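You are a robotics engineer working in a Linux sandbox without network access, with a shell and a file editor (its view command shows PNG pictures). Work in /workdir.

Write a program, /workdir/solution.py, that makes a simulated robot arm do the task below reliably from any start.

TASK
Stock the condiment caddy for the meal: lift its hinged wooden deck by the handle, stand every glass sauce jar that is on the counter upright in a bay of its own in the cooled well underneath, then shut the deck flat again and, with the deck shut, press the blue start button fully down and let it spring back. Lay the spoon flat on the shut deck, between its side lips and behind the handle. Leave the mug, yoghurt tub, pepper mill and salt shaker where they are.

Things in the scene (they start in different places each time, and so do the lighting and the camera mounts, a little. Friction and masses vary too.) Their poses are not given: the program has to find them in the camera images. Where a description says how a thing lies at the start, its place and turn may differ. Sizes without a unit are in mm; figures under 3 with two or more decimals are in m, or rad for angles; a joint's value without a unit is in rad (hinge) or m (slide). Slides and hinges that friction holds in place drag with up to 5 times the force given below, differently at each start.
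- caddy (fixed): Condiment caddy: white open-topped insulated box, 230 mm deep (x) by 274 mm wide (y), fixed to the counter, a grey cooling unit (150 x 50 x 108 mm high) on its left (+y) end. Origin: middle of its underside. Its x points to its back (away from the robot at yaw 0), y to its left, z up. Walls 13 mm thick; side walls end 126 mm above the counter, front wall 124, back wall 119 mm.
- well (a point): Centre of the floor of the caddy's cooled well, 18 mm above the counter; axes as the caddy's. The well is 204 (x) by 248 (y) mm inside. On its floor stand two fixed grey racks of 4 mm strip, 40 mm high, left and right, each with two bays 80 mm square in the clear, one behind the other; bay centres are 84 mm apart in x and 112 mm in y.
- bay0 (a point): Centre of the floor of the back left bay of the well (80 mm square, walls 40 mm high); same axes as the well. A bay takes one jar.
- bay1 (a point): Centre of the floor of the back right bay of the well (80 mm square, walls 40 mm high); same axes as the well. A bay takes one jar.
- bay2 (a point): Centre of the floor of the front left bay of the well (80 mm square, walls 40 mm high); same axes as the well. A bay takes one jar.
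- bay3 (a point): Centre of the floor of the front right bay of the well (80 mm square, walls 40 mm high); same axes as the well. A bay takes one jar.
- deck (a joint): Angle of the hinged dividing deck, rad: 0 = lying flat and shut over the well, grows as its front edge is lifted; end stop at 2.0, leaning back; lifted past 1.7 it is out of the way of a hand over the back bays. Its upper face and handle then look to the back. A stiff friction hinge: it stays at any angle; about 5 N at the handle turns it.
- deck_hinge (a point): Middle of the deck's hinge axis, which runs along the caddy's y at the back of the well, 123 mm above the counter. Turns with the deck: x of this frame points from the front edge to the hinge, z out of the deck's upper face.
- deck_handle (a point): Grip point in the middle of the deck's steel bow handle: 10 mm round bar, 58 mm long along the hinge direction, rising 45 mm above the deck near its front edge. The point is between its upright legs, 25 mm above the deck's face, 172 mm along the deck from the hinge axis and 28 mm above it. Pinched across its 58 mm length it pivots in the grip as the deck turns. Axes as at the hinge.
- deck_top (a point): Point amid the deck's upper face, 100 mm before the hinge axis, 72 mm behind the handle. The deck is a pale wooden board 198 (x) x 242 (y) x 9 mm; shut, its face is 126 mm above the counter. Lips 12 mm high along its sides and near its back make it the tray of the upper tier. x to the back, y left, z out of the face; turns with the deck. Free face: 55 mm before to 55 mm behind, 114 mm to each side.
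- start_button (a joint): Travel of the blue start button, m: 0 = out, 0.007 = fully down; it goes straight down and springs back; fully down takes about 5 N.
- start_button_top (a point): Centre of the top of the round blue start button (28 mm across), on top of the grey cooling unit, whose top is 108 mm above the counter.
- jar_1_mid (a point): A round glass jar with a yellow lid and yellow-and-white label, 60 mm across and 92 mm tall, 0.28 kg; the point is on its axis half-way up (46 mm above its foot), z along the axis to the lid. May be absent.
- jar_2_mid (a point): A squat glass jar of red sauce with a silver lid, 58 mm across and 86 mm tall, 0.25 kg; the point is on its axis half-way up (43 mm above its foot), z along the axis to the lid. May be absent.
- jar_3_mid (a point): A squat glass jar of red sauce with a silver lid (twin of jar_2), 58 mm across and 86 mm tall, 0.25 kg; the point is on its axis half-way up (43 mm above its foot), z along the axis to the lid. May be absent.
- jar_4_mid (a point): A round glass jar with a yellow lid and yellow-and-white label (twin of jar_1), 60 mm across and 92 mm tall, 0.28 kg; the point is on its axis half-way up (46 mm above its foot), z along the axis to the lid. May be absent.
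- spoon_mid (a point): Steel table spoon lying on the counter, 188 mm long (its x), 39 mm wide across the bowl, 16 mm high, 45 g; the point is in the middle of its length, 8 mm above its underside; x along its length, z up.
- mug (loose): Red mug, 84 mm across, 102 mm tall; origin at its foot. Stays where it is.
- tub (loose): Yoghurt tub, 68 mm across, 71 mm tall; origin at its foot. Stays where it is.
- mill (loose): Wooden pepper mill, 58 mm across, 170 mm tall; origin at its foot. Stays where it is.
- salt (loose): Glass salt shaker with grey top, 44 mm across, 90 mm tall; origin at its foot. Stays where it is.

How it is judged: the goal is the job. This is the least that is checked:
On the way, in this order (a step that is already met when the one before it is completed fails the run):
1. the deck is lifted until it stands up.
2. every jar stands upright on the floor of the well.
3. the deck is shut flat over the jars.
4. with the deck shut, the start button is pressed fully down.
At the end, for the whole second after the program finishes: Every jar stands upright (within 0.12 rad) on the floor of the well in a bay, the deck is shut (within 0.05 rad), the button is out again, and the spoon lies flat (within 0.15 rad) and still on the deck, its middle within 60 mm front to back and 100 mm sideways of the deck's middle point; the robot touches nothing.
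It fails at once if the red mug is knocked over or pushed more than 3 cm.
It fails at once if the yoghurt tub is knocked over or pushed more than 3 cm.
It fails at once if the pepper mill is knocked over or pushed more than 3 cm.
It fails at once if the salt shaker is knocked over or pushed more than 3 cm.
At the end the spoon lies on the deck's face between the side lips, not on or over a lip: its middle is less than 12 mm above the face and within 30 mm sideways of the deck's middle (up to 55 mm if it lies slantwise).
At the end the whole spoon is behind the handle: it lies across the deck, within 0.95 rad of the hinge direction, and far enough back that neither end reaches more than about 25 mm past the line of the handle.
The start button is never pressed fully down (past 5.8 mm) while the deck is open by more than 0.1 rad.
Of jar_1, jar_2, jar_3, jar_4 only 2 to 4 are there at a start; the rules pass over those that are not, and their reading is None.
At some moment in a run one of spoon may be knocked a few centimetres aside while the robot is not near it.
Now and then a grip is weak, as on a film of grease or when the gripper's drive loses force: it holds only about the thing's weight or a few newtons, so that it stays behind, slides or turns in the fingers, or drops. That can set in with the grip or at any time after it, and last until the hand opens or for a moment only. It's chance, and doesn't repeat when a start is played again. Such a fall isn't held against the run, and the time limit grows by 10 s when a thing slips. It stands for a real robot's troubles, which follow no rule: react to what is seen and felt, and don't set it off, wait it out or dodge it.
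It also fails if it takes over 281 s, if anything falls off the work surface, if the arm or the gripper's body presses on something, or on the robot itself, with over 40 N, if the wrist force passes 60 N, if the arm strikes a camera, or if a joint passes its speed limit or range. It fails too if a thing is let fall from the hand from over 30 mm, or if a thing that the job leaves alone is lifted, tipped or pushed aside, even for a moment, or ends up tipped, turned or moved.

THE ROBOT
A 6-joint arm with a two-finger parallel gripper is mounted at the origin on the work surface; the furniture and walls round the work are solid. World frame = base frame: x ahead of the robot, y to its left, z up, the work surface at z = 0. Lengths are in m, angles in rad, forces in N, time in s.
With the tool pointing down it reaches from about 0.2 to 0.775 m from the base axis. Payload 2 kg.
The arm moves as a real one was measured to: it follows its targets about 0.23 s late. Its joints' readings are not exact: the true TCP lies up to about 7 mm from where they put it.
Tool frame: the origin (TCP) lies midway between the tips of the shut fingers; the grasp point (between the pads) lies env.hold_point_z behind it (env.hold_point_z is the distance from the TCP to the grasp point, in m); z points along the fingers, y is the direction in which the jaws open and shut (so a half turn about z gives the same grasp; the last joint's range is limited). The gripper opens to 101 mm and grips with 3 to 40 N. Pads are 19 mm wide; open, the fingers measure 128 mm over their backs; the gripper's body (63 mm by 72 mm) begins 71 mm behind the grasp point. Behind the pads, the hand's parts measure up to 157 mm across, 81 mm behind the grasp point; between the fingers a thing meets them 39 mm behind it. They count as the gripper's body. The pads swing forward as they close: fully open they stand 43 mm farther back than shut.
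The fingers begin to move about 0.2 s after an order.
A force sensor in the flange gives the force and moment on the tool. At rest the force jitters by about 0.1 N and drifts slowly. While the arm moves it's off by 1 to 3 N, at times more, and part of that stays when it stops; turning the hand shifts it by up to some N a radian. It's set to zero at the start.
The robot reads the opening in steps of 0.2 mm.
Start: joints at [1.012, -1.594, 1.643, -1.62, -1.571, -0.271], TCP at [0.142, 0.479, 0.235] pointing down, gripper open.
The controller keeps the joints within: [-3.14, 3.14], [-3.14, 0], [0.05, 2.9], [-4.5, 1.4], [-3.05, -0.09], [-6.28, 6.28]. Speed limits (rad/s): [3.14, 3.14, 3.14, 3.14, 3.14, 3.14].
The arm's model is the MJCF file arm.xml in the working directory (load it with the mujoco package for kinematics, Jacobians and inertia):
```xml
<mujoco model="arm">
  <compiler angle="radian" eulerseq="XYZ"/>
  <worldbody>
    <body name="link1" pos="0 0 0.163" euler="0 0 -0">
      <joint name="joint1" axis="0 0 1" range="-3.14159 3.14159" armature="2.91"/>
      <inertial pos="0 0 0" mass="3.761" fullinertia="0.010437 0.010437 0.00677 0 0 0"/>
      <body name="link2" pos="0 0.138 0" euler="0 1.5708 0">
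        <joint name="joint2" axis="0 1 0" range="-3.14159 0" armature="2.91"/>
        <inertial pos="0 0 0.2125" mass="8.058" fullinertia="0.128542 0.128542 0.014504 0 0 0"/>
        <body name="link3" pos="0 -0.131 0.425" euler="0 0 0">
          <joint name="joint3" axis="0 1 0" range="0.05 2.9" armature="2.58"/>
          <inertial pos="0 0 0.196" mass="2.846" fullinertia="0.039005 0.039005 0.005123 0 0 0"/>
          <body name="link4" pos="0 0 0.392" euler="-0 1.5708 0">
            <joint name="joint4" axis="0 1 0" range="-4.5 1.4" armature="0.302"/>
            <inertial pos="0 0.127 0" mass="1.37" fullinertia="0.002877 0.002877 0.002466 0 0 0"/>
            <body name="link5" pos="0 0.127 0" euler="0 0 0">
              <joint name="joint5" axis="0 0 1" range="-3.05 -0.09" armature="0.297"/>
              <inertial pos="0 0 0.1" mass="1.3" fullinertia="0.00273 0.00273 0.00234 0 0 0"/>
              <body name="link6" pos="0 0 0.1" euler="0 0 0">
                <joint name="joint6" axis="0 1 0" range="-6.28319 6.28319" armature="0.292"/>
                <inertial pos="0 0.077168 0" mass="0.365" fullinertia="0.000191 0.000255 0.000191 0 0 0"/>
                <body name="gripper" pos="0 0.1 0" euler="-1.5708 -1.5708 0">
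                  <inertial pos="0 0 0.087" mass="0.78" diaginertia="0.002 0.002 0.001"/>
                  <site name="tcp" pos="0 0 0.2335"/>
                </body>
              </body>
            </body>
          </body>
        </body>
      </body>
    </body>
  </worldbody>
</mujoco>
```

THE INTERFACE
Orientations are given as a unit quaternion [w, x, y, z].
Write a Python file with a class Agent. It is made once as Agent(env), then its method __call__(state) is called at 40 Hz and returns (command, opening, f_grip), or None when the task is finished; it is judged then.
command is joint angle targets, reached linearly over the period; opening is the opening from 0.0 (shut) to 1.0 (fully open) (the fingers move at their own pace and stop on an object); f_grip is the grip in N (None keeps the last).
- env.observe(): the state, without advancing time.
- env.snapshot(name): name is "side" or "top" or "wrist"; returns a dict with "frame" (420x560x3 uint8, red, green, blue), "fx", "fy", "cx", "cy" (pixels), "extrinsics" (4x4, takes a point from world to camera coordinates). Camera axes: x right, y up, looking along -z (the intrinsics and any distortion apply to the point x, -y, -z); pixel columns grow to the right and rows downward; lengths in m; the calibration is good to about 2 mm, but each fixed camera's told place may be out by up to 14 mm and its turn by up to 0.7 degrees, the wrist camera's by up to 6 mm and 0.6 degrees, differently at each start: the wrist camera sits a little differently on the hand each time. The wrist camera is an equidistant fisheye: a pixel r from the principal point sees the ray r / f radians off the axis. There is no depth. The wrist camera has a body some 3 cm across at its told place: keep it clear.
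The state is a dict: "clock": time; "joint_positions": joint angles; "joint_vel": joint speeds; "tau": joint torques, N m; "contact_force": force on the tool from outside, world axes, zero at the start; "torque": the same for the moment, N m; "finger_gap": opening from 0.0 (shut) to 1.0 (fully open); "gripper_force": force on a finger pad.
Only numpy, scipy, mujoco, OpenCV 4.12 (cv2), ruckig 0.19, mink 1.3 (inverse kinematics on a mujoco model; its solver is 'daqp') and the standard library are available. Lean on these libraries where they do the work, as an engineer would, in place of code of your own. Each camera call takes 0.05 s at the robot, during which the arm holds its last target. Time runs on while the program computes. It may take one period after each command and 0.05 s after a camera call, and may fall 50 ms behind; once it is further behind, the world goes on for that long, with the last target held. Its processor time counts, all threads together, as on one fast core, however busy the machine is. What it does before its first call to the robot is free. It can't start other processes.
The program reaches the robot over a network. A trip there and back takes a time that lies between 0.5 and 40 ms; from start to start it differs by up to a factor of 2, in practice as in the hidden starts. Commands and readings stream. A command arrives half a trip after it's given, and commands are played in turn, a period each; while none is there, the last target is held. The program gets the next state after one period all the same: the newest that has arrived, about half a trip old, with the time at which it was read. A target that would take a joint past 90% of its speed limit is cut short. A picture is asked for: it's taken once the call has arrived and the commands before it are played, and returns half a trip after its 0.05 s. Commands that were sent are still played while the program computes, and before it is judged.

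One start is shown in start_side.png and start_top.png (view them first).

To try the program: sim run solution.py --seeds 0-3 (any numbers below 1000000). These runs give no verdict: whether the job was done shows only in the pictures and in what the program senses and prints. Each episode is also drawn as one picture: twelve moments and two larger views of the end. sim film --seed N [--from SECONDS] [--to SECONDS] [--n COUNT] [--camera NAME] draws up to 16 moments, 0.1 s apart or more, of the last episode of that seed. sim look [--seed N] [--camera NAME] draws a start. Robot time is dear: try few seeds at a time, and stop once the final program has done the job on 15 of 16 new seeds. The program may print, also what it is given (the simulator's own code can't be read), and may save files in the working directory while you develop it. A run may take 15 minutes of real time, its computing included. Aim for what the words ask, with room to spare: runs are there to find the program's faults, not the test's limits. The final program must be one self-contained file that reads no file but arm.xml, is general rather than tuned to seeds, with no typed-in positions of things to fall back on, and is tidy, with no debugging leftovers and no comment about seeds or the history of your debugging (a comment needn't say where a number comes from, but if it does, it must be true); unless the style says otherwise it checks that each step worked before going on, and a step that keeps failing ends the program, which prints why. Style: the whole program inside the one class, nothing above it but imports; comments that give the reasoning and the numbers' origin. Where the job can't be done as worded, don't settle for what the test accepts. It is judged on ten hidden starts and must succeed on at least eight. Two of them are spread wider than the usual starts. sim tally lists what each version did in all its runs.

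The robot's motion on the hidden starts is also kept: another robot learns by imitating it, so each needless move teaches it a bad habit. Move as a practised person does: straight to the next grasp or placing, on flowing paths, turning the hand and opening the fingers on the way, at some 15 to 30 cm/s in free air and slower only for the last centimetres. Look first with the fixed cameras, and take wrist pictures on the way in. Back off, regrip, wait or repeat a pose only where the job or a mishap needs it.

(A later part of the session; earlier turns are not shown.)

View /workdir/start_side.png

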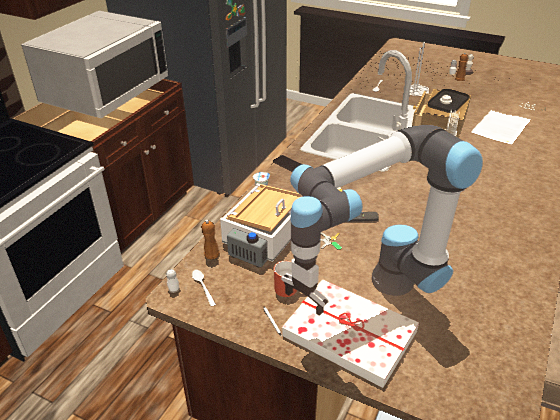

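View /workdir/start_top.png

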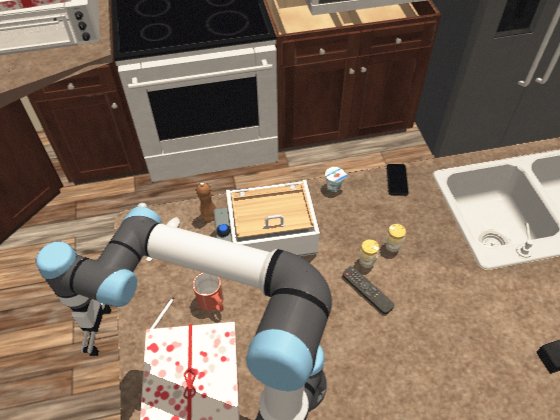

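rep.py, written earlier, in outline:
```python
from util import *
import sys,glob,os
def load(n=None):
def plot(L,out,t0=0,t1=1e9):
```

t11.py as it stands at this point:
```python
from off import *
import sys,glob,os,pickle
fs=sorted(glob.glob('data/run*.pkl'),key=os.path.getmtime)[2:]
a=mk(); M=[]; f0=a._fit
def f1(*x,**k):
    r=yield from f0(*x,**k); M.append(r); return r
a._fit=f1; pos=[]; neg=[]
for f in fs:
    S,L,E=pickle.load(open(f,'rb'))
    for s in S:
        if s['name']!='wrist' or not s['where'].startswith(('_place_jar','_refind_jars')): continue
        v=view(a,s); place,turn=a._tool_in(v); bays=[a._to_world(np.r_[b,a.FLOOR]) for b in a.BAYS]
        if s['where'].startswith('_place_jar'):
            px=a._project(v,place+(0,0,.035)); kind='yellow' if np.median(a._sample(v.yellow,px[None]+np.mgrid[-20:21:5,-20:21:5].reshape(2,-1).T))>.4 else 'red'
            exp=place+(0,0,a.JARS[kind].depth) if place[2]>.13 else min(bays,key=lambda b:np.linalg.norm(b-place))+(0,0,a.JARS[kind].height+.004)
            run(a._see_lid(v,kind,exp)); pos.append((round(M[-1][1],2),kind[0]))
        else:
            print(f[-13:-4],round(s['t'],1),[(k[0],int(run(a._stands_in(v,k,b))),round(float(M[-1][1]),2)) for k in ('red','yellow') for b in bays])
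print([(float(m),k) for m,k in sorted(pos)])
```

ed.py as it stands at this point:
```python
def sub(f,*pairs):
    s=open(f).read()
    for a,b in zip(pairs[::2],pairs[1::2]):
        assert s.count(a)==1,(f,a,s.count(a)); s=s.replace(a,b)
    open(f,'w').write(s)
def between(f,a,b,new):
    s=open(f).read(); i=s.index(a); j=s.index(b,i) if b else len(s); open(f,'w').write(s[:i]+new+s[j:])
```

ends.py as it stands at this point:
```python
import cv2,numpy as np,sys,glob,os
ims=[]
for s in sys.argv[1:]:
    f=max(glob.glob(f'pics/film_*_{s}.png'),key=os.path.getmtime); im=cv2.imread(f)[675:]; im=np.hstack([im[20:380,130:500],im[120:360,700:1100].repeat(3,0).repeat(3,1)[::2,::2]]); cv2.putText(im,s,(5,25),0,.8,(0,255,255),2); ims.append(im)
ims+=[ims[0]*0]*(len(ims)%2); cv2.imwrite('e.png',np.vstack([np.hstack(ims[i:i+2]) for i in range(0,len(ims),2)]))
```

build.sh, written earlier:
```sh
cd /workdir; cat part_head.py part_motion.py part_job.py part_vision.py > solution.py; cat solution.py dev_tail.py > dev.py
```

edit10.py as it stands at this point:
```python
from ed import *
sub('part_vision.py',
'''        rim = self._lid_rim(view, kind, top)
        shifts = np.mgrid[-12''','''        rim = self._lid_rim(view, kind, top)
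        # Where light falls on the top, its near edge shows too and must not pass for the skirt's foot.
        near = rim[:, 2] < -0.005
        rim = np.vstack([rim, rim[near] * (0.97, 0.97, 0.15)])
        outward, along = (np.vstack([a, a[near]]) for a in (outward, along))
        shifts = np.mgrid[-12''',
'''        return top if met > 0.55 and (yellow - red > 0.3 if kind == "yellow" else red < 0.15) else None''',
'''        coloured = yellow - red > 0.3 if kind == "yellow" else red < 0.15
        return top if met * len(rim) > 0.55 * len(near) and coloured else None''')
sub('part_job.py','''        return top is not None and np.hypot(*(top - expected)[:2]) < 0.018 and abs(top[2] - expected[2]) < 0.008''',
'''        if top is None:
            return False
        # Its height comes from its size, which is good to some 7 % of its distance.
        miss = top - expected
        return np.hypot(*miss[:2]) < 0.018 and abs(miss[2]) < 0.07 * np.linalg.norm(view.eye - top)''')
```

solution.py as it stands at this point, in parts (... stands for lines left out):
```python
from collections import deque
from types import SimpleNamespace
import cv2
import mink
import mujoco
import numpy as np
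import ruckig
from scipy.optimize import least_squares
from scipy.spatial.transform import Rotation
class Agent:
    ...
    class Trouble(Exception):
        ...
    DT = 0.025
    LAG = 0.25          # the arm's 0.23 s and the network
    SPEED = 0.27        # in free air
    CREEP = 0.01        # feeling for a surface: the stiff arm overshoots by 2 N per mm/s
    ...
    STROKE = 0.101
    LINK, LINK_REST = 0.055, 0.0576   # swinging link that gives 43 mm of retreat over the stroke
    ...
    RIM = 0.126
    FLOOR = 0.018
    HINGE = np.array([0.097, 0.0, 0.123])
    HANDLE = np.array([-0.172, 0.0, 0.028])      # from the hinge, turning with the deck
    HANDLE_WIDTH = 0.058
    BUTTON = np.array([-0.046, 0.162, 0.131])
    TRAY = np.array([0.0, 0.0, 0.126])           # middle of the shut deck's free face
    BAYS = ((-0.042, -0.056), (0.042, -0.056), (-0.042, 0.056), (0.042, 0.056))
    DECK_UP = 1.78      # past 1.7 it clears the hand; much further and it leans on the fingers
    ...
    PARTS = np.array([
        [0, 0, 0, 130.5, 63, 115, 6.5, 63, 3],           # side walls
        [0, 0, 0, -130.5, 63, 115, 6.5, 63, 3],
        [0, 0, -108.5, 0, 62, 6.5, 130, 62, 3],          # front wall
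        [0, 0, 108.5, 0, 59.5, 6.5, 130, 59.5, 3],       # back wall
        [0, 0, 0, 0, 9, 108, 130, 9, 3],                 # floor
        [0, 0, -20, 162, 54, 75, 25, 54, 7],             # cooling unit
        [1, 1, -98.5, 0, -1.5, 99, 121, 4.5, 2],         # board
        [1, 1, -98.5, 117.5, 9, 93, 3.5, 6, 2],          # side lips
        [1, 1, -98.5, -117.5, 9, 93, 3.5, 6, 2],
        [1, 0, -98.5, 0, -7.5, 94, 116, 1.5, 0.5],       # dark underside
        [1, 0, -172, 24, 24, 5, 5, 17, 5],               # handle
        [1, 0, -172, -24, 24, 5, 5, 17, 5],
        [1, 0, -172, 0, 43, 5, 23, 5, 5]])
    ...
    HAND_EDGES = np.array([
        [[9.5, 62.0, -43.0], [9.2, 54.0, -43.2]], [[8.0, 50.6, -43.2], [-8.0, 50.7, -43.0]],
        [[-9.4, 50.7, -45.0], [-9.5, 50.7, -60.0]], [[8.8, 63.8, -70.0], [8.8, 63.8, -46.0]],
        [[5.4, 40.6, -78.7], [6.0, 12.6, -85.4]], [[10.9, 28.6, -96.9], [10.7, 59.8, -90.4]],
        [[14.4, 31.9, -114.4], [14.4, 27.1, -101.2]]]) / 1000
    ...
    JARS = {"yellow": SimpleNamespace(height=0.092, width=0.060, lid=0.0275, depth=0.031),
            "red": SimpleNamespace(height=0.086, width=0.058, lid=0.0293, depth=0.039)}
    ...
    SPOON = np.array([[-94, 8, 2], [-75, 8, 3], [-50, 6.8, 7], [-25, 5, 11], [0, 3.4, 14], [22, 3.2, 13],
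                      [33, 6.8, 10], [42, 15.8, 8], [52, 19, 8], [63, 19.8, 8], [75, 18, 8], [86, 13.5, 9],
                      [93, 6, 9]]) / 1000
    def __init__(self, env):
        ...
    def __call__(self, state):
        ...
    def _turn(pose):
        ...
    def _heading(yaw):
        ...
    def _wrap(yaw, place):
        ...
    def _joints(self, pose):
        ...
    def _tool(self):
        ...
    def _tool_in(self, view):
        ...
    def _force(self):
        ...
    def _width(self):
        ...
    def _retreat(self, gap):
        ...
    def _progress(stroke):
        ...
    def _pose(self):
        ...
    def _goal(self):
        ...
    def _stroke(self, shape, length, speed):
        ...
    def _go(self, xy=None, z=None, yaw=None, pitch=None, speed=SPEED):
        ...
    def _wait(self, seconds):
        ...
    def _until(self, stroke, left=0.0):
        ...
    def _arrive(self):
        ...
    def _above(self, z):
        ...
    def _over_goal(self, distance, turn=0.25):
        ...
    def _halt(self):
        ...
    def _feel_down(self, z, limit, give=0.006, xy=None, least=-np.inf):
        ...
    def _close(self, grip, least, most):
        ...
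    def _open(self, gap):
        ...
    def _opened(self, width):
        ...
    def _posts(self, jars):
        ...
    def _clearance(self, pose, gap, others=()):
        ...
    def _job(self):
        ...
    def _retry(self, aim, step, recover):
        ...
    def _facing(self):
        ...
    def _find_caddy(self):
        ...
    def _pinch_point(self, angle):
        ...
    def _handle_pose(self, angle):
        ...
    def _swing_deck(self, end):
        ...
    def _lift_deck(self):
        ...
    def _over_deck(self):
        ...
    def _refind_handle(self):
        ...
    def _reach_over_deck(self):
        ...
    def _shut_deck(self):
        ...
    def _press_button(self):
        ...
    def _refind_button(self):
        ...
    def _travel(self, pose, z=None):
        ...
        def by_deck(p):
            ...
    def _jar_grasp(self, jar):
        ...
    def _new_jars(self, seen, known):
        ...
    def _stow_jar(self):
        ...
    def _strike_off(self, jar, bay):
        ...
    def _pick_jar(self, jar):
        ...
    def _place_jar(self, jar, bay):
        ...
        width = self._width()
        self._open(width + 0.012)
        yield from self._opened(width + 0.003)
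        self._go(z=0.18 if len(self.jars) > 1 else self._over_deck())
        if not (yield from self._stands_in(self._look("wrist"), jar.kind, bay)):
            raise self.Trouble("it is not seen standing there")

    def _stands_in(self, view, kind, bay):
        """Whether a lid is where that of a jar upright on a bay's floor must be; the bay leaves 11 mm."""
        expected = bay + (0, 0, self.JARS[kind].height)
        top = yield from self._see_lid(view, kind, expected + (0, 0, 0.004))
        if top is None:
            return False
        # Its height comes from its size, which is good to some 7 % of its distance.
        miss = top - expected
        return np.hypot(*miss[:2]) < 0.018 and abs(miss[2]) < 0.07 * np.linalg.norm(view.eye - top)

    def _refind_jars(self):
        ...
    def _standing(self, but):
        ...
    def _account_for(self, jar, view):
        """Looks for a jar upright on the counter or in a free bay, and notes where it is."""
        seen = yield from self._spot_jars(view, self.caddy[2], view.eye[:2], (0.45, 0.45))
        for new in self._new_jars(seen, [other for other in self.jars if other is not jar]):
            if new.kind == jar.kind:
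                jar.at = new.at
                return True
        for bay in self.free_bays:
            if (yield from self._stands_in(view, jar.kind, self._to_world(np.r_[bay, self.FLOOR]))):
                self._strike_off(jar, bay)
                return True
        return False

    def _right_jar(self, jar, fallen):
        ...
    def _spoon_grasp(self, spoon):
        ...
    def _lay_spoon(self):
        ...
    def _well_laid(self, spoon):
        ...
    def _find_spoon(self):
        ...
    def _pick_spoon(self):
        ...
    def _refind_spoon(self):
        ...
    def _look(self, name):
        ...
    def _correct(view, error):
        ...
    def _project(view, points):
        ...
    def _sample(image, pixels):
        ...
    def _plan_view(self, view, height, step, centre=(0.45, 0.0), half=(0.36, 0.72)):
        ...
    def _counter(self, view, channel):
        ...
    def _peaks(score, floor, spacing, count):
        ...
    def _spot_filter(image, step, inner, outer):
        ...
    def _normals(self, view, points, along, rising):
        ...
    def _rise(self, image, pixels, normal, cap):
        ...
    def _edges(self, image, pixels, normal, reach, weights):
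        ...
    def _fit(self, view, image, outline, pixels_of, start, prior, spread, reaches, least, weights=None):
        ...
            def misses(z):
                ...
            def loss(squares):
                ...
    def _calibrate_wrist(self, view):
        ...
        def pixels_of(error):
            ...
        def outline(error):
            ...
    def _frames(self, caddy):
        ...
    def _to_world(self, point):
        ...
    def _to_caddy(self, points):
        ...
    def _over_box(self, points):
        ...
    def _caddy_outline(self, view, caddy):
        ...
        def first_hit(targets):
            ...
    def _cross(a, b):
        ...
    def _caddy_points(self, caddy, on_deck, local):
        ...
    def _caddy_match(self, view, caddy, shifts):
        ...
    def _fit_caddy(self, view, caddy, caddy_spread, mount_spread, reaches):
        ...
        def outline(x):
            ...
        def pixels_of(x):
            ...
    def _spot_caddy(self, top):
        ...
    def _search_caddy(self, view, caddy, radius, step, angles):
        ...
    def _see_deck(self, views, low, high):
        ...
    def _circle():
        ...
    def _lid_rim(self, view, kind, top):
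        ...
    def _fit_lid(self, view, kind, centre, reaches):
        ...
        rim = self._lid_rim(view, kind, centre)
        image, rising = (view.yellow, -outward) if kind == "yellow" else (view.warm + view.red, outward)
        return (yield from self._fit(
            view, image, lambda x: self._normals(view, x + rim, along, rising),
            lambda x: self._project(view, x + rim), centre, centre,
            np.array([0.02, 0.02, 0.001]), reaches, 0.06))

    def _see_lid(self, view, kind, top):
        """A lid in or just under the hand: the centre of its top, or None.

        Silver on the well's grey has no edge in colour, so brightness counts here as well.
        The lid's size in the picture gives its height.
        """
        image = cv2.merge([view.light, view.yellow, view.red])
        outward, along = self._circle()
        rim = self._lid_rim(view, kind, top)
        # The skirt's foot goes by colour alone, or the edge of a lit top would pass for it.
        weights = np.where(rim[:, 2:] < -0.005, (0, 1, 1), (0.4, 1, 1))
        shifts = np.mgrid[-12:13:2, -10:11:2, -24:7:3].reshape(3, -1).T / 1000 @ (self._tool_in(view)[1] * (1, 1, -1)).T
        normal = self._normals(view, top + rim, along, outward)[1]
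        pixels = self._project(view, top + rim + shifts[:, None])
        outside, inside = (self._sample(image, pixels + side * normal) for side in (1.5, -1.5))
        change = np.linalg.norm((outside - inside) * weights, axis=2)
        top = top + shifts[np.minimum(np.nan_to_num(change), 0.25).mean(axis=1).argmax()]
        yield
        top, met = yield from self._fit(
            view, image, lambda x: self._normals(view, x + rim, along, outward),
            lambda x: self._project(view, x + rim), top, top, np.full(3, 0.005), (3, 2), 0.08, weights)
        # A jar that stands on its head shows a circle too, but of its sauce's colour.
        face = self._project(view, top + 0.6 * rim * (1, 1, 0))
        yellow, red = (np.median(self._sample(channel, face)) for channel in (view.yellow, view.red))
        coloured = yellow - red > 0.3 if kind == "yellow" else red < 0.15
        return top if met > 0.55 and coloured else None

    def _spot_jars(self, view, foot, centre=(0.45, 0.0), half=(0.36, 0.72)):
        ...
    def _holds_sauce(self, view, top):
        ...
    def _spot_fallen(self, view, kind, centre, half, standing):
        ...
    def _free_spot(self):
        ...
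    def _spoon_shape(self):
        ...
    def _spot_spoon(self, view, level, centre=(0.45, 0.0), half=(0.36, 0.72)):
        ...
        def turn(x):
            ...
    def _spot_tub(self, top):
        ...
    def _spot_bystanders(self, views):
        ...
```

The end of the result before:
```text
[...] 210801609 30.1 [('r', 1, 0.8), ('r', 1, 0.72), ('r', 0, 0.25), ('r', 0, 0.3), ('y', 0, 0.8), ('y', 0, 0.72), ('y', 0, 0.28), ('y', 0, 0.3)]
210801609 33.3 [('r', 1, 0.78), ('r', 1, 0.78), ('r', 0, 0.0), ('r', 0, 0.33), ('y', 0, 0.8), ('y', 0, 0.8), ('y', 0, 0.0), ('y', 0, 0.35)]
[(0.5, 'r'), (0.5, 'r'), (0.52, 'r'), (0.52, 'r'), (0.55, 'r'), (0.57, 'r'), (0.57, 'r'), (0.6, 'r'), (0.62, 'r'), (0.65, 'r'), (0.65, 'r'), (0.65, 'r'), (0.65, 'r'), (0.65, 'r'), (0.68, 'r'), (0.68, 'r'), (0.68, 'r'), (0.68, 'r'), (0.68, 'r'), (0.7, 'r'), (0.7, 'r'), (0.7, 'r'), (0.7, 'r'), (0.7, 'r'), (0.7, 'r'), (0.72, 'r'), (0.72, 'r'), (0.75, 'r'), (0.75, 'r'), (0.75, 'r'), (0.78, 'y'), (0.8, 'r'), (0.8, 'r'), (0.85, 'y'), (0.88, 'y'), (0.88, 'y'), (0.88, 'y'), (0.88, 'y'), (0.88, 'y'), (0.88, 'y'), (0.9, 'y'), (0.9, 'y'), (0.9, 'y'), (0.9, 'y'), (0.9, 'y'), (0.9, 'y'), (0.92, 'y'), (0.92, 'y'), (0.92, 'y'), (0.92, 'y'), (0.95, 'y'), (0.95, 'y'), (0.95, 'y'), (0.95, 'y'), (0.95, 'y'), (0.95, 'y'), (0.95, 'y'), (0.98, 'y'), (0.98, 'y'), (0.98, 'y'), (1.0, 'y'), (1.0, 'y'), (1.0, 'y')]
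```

```bash
cd /workdir && python - <<'E'
from rep import *
S,L,E=load('206696434'); sheet([s for s in S if s['name']=='wrist'][-6:],'m.png',3,1)
E
cp solution.py /tmp/s0.py
for w in "(0, 1, 1)|0.05" "(0, 2, 2)|0.08" "(0.1, 2, 2)|0.08"; do sed "s/< -0.005, (0, 1, 1)/< -0.005, ${w%|*}/; s/(3, 2), 0.08, weights/(3, 2), ${w#*|}, weights/" /tmp/s0.py > solution.py; echo $w; python t11.py | cut -c1-330 | sed -n '4,8p;11,12p;17,18p;23p'; python t10.py all | awk '$3!="far"' | tr -d '[]' | awk '{if($5=="None"||$7<-3||$7>3)print}'; done; sh build.sh
```

```text
(0, 1, 1)|0.05
205857603 43.5 [('r', 0, 0.2), ('r', 0, 0.53), ('r', 0, 0.42), ('r', 0, 0.42), ('y', 0, 0.15), ('y', 0, 0.75), ('y', 0, 0.45), ('y', 0, 0.47)]
205857603 49.5 [('r', 0, 0.4), ('r', 0, 0.3), ('r', 0, 0.3), ('r', 0, 0.28), ('y', 0, 0.4), ('y', 0, 0.33), ('y', 0, 0.3), ('y', 0, 0.33)]
205857603 55.7 [('r', 0, 0.23), ('r', 1, 0.6), ('r', 0, 0.42), ('r', 0, 0.38), ('y', 0, 0.23), ('y', 0, 0.55), ('y', 0, 0.53), ('y', 0, 0.42)]
206696434 15.0 [('r', 1, 0.85), ('r', 0, 0.25), ('r', 0, 0.25), ('r', 0, 0.33), ('y', 0, 0.82), ('y', 0, 0.25), ('y', 0, 0.25), ('y', 0, 0.45)]
206696434 16.7 [('r', 1, 0.68), ('r', 0, 0.3), ('r', 0, 0.33), ('r', 0, 0.3), ('y', 0, 0.65), ('y', 0, 0.3), ('y', 0, 0.33), ('y', 0, 0.3)]
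207953593 17.3 [('r', 0, 0.42), ('r', 0, 0.5), ('r', 0, 0.2), ('r', 0, 0.4), ('y', 0, 0.47), ('y', 0, 0.4), ('y', 0, 0.17), ('y', 0, 0.35)]
207953593 18.8 [('r', 0, 0.33), ('r', 0, 0.35), ('r', 0, 0.3), ('r', 0, 0.3), ('y', 0, 0.33), ('y', 0, 0.33), ('y', 0, 0.33), ('y', 0, 0.35)]
210801609 15.6 [('r', 1, 0.88), ('r', 0, 0.25), ('r', 0, 0.25), ('r', 0, 0.4), ('y', 0, 0.85), ('y', 0, 0.28), ('y', 0, 0.28), ('y', 0, 0.5)]
210801609 17.4 [('r', 1, 0.75), ('r', 0, 0.35), ('r', 0, 0.25), ('r', 0, 0.33), ('y', 0, 0.75), ('y', 0, 0.25), ('y', 0, 0.33), ('y', 0, 0.3)]
[(0.5, 'r'), (0.6, 'r'), (0.62, 'r'), (0.62, 'r'), (0.62, 'r'), (0.65, 'r'), (0.65, 'r'), (0.65, 'r'), (0.68, 'r'), (0.68, 'r'), (0.68, 'r'), (0.68, 'r'), (0.68, 'r'), (0.68, 'r'), (0.7, 'r'), (0.7, 'r'), (0.7, 'r'), (0.72, 'r'), (0.72, 'r'), (0.72, 'r'), (0.72, 'r'), (0.75, 'r'), (0.75, 'r'), (0.75, 'r'), (0.75, 'r'), (0.75, 'r
199246232 12.1 held red None
206696434 12.3 held red  1.3 -0.1 -4.9
(0, 2, 2)|0.08
205857603 43.5 [('r', 0, 0.15), ('r', 0, 0.45), ('r', 0, 0.42), ('r', 0, 0.23), ('y', 0, 0.15), ('y', 0, 0.72), ('y', 0, 0.45), ('y', 0, 0.4)]
205857603 49.5 [('r', 0, 0.35), ('r', 0, 0.3), ('r', 0, 0.28), ('r', 0, 0.23), ('y', 0, 0.38), ('y', 0, 0.3), ('y', 0, 0.3), ('y', 0, 0.25)]
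205857603 55.7 [('r', 0, 0.15), ('r', 1, 0.6), ('r', 0, 0.45), ('r', 0, 0.17), ('y', 0, 0.12), ('y', 0, 0.7), ('y', 0, 0.53), ('y', 0, 0.4)]
206696434 15.0 [('r', 1, 0.72), ('r', 0, 0.25), ('r', 0, 0.25), ('r', 0, 0.3), ('y', 0, 0.7), ('y', 0, 0.25), ('y', 0, 0.23), ('y', 0, 0.3)]
206696434 16.7 [('r', 1, 0.68), ('r', 0, 0.3), ('r', 0, 0.33), ('r', 0, 0.3), ('y', 0, 0.65), ('y', 0, 0.3), ('y', 0, 0.33), ('y', 0, 0.3)]
207953593 17.3 [('r', 0, 0.42), ('r', 0, 0.53), ('r', 0, 0.2), ('r', 0, 0.4), ('y', 0, 0.47), ('y', 0, 0.45), ('y', 0, 0.17), ('y', 0, 0.23)]
207953593 18.8 [('r', 0, 0.33), ('r', 0, 0.35), ('r', 0, 0.28), ('r', 0, 0.3), ('y', 0, 0.33), ('y', 0, 0.33), ('y', 0, 0.33), ('y', 0, 0.35)]
210801609 15.6 [('r', 1, 0.85), ('r', 0, 0.23), ('r', 0, 0.25), ('r', 0, 0.33), ('y', 0, 0.82), ('y', 0, 0.28), ('y', 0, 0.25), ('y', 0, 0.4)]
210801609 17.4 [('r', 1, 0.75), ('r', 0, 0.35), ('r', 0, 0.28), ('r', 0, 0.33), ('y', 0, 0.75), ('y', 0, 0.23), ('y', 0, 0.33), ('y', 0, 0.3)]
[(0.55, 'r'), (0.57, 'r'), (0.57, 'r'), (0.62, 'r'), (0.62, 'r'), (0.65, 'r'), (0.65, 'r'), (0.65, 'r'), (0.65, 'r'), (0.65, 'r'), (0.68, 'r'), (0.68, 'r'), (0.68, 'r'), (0.7, 'r'), (0.7, 'r'), (0.7, 'r'), (0.72, 'r'), (0.72, 'r'), (0.72, 'r'), (0.72, 'r'), (0.72, 'r'), (0.72, 'r'), (0.75, 'r'), (0.75, 'r'), (0.78, 'r'), (0.78, 
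206696434 12.3 held red  1.2 -0.2 -4.7
210802930 28.0 held red None
(0.1, 2, 2)|0.08
205857603 43.5 [('r', 0, 0.15), ('r', 0, 0.55), ('r', 0, 0.42), ('r', 0, 0.25), ('y', 0, 0.17), ('y', 0, 0.72), ('y', 0, 0.45), ('y', 0, 0.17)]
205857603 49.5 [('r', 0, 0.35), ('r', 0, 0.3), ('r', 0, 0.28), ('r', 0, 0.23), ('y', 0, 0.38), ('y', 0, 0.3), ('y', 0, 0.3), ('y', 0, 0.25)]
205857603 55.7 [('r', 0, 0.15), ('r', 1, 0.6), ('r', 0, 0.45), ('r', 0, 0.15), ('y', 0, 0.12), ('y', 0, 0.75), ('y', 0, 0.53), ('y', 0, 0.4)]
206696434 15.0 [('r', 1, 0.75), ('r', 0, 0.25), ('r', 0, 0.25), ('r', 0, 0.38), ('y', 0, 0.7), ('y', 0, 0.25), ('y', 0, 0.23), ('y', 0, 0.42)]
206696434 16.7 [('r', 1, 0.68), ('r', 0, 0.3), ('r', 0, 0.33), ('r', 0, 0.3), ('y', 0, 0.65), ('y', 0, 0.3), ('y', 0, 0.33), ('y', 0, 0.3)]
207953593 17.3 [('r', 0, 0.42), ('r', 1, 0.57), ('r', 0, 0.15), ('r', 0, 0.4), ('y', 0, 0.47), ('y', 0, 0.45), ('y', 0, 0.17), ('y', 0, 0.17)]
207953593 18.8 [('r', 0, 0.33), ('r', 0, 0.35), ('r', 0, 0.28), ('r', 0, 0.3), ('y', 0, 0.33), ('y', 0, 0.33), ('y', 0, 0.33), ('y', 0, 0.35)]
210801609 15.6 [('r', 1, 0.85), ('r', 0, 0.23), ('r', 0, 0.25), ('r', 0, 0.33), ('y', 0, 0.82), ('y', 0, 0.28), ('y', 0, 0.25), ('y', 0, 0.47)]
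210801609 17.4 [('r', 1, 0.75), ('r', 0, 0.35), ('r', 0, 0.28), ('r', 0, 0.33), ('y', 0, 0.75), ('y', 0, 0.23), ('y', 0, 0.35), ('y', 0, 0.3)]
[(0.55, 'r'), (0.57, 'r'), (0.57, 'r'), (0.62, 'r'), (0.62, 'r'), (0.65, 'r'), (0.68, 'r'), (0.68, 'r'), (0.68, 'r'), (0.68, 'r'), (0.68, 'r'), (0.7, 'r'), (0.7, 'r'), (0.7, 'r'), (0.7, 'r'), (0.7, 'r'), (0.72, 'r'), (0.72, 'r'), (0.72, 'r'), (0.72, 'r'), (0.75, 'r'), (0.75, 'r'), (0.75, 'r'), (0.78, 'r'), (0.78, 'r'), (0.78, 'r
206696434 12.3 held red  1.3 -0.1 -4.8
210802930 28.0 held red None
```

View /workdir/m.png

```bash
cd /workdir && python - <<'E'
from rep import *
S,L,E=load('206696434'); S2,_,_=load('205857603'); sheet([s for s in S if s['name']=='wrist'][-5:]+[s for s in S2 if s['name']=='wrist'][-1:],'n.png',3,1)
E
```

View /workdir/n.png

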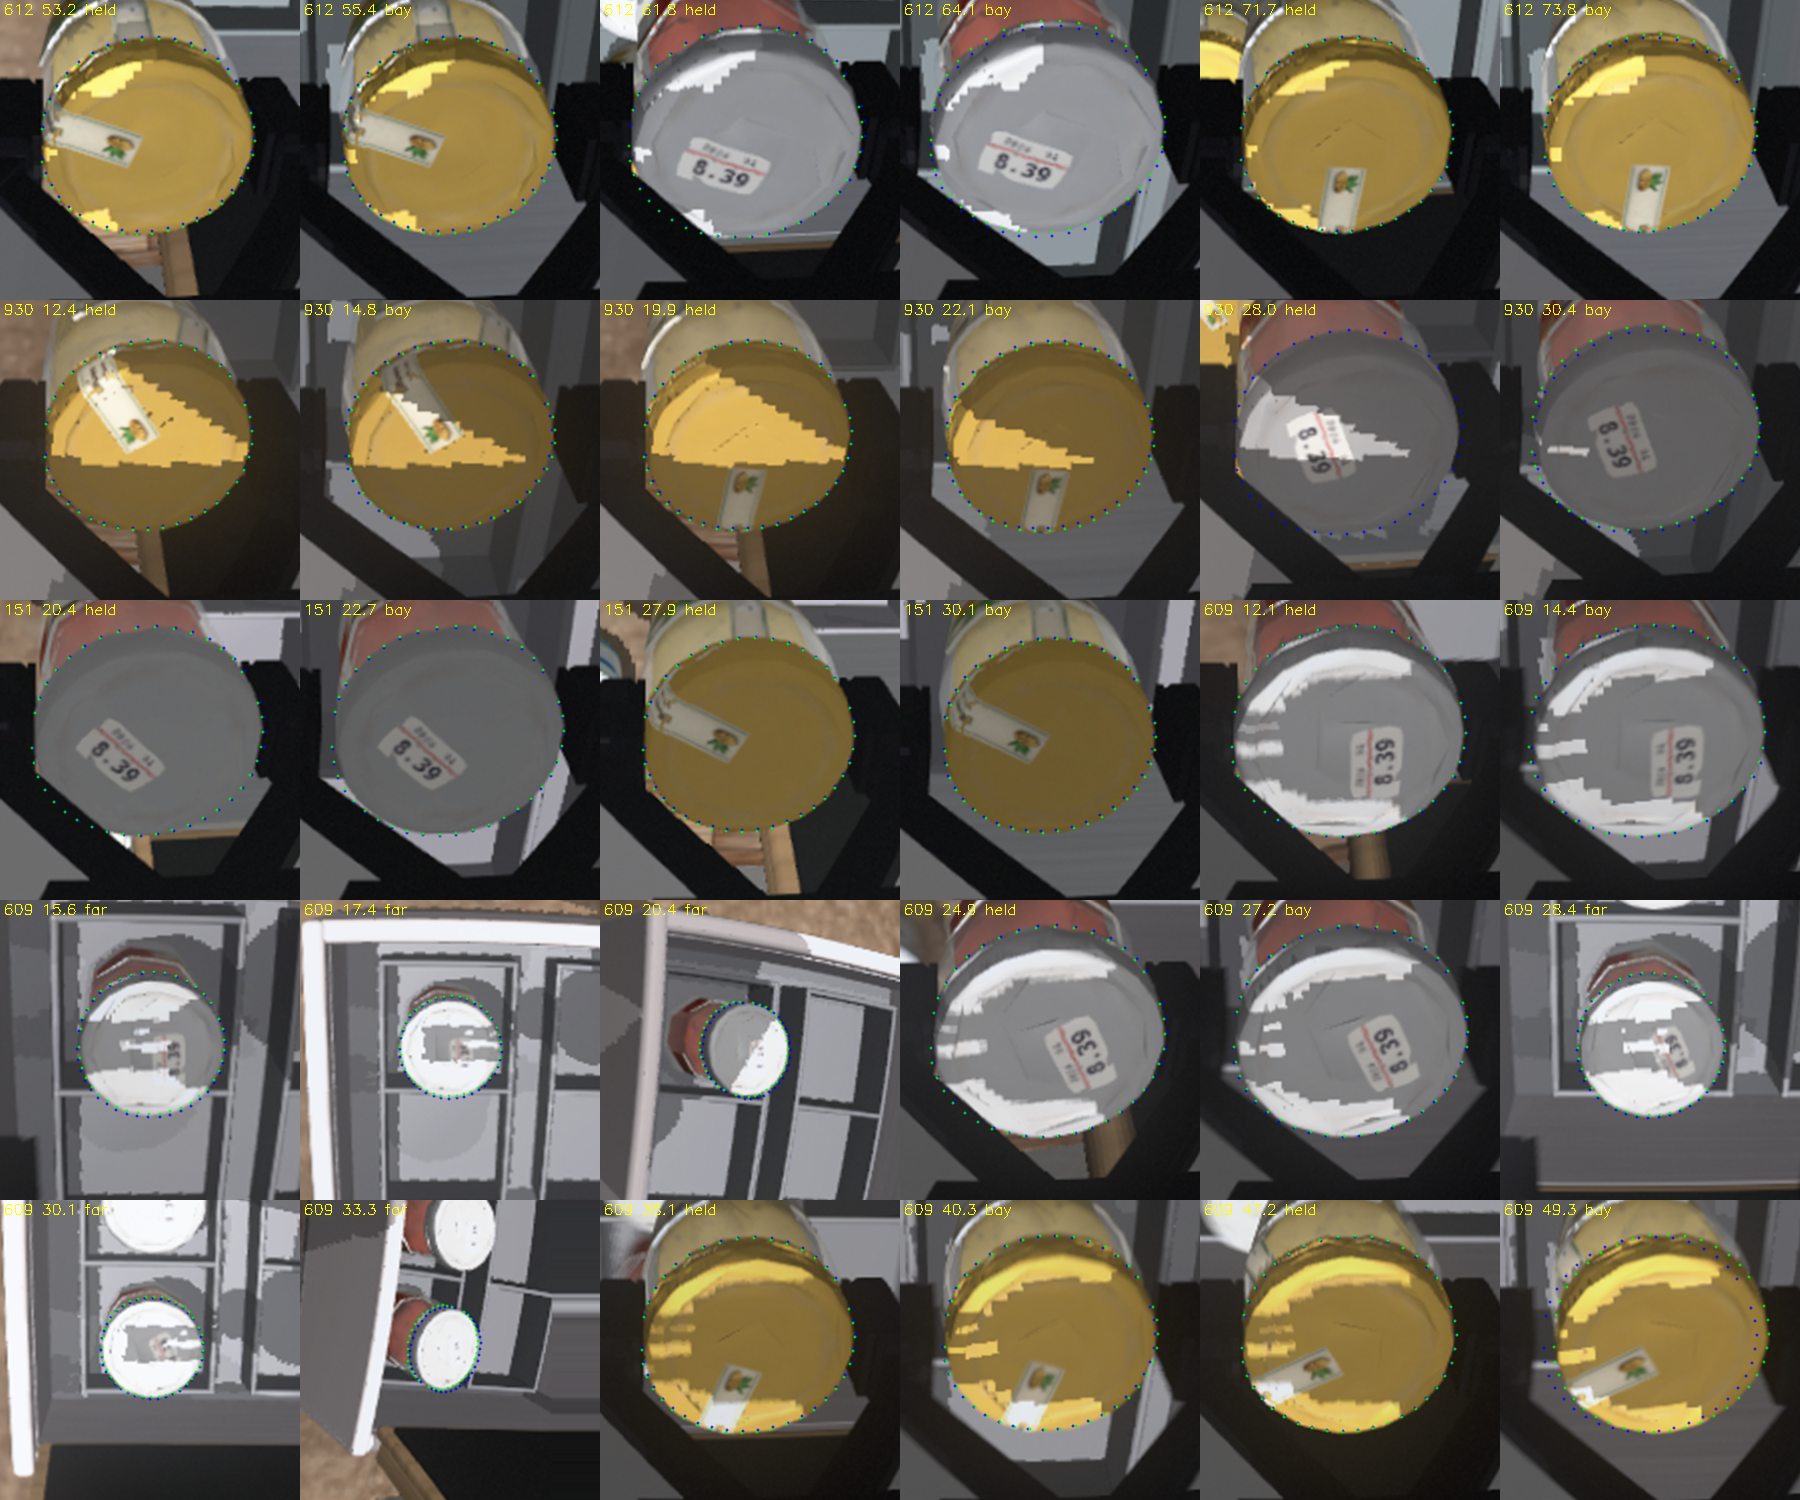

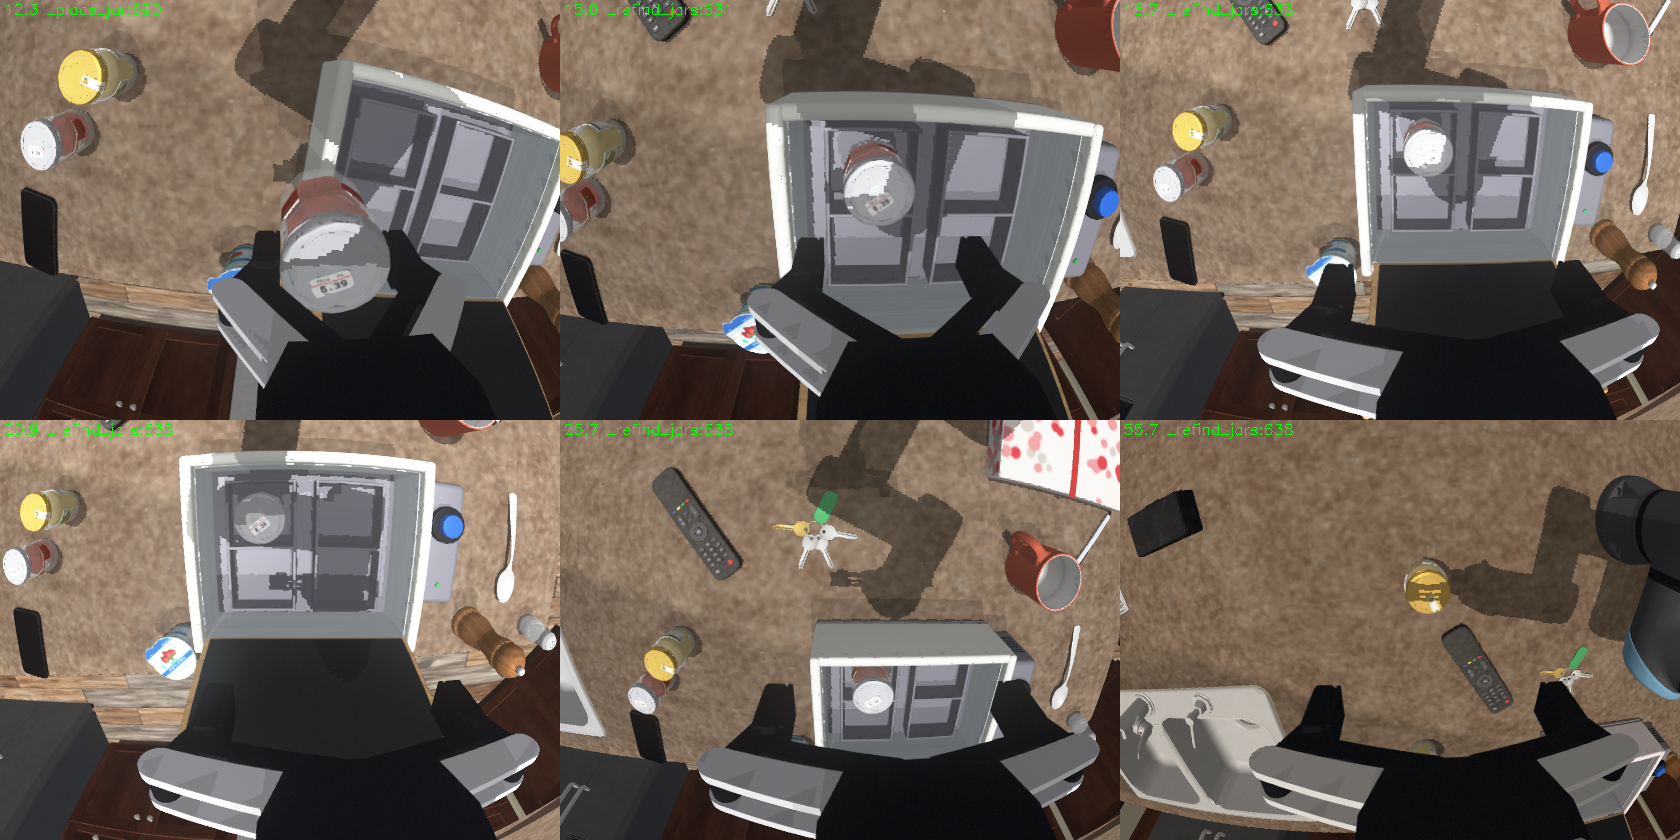

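```bash
cd /workdir && cat > edit12.py <<'E'
from ed import *
sub('part_vision.py','< -0.005, (0, 1, 1)','< -0.005, (0, 2, 2)',
'def _see_lid(self, view, kind, top):','def _see_lid(self, view, kind, top, least=0.45):',
'"""A lid in or just under the hand: the centre of its top, or None.','"""The centre of a lid near where it is expected, or None if less than `least` of its rim is met.',
'met > 0.55 and coloured','met > least and coloured')
sub('part_job.py','def _stands_in(self, view, kind, bay):','def _stands_in(self, view, kind, bay, least=0.45):',
'expected + (0, 0, 0.004))','expected + (0, 0, 0.004), least)',
'''            if (yield from self._stands_in(view, jar.kind, self._to_world(np.r_[bay, self.FLOOR]))):
''','''            # Here the jar was not felt in, so it takes a near and clear view.
            floor = self._to_world(np.r_[bay, self.FLOOR])
            if np.hypot(*(view.eye - floor)[:2]) < 0.25 and (yield from self._stands_in(view, jar.kind, floor, 0.6)):
''')
E
python edit12.py; sh build.sh; python t10.py all | grep -c None;  awk 'length>120{print FILENAME":"FNR": "length}' solution.py; python rep.py 210802930 | tail -42; python ends.py 3 14
```

View /workdir/p.png

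View /workdir/e.png

```text
0
3.27 _fit_caddy wrist (([ 0.547 , -0.0161,  0.0033,  0.1052,  0.    ]), 0.77)
3.34 _fit_caddy top (([ 0.547 , -0.0161,  0.0033,  0.1052,  0.0303]), 0.85)
3.42 _fit_caddy side (([ 0.547 , -0.0161,  0.0033,  0.1052,  0.0303]), 0.94)
3.54 _spot_jars wrist [(kind='yellow', at=([ 0.6486, -0.2397]), handled=False)]
4.47 _close  None
6.49 _swing_deck  [ 1.3005  1.7249 -0.7401]
7.03 _see_deck  1.7500000000000007
7.21 _spot_bystanders  [[(0.6810000000000005), (-0.37199999999999966), 0.036, 0.071], [(0.33600000000000024), (0.21600000000000086), 0.042, 0.102], [(0.6900000000000006), (0.30000000000000093), 0.029, 0.17], [(0.6840000000000006), (0.390000000000001), 0.022, 0.09], [(0.21600000000000014), (0.372000000000001), 0.022, 0.09]]
7.38 _lift_deck  None
10.90 _close  None
12.62 _see_lid wrist [ 0.5513 -0.153   0.2572]
14.45 _feel_down  0.0821020943663115
14.92 _see_lid wrist [ 0.5111 -0.0753  0.1134]
14.92 _stow_jar  None
18.07 _close  None
20.08 _see_lid wrist [ 0.5661 -0.1494  0.257 ]
21.78 _feel_down  0.08303023084299652
22.23 _see_lid wrist [ 0.5948 -0.0669  0.1144]
22.23 _stow_jar  None
25.73 _close  None
28.14 _see_lid wrist [ 0.4768 -0.0439  0.2471]
30.14 _feel_down  0.06913248922184254
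30.58 _see_lid wrist [0.4979 0.0343 0.1078]
30.81 _spot_jars top []
30.81 _stow_jar  None
33.76 _close  None
35.76 _swing_deck  [ 1.7698  1.4346 -1.09  ]
37.03 _feel_down  0.12667376228158636
37.47 _see_deck  0.0
37.47 _shut_deck  None
39.94 _feel_down  0.12750394235486806
40.04 _press_button  None
40.14 _spot_spoon side [0.5622 0.2769 0.0034 1.2364]
40.14 _find_spoon  [0.5622 0.2769 0.0034 1.2364]
41.33 _spot_spoon wrist [0.5668 0.2758 0.0038 1.2328]
41.92 _spot_spoon wrist [0.5668 0.2763 0.0036 1.2341]
43.27 _feel_down  None
43.70 _close  None
47.15 _feel_down  0.1282460855691911
48.35 _spot_spoon wrist [ 0.5469 -0.0151  0.1289  1.6718]
48.35 _lay_spoon  None
cpu [0.0155 0.0172 0.0186 0.0196 0.0197 0.0239 0.0303 0.0787]
```

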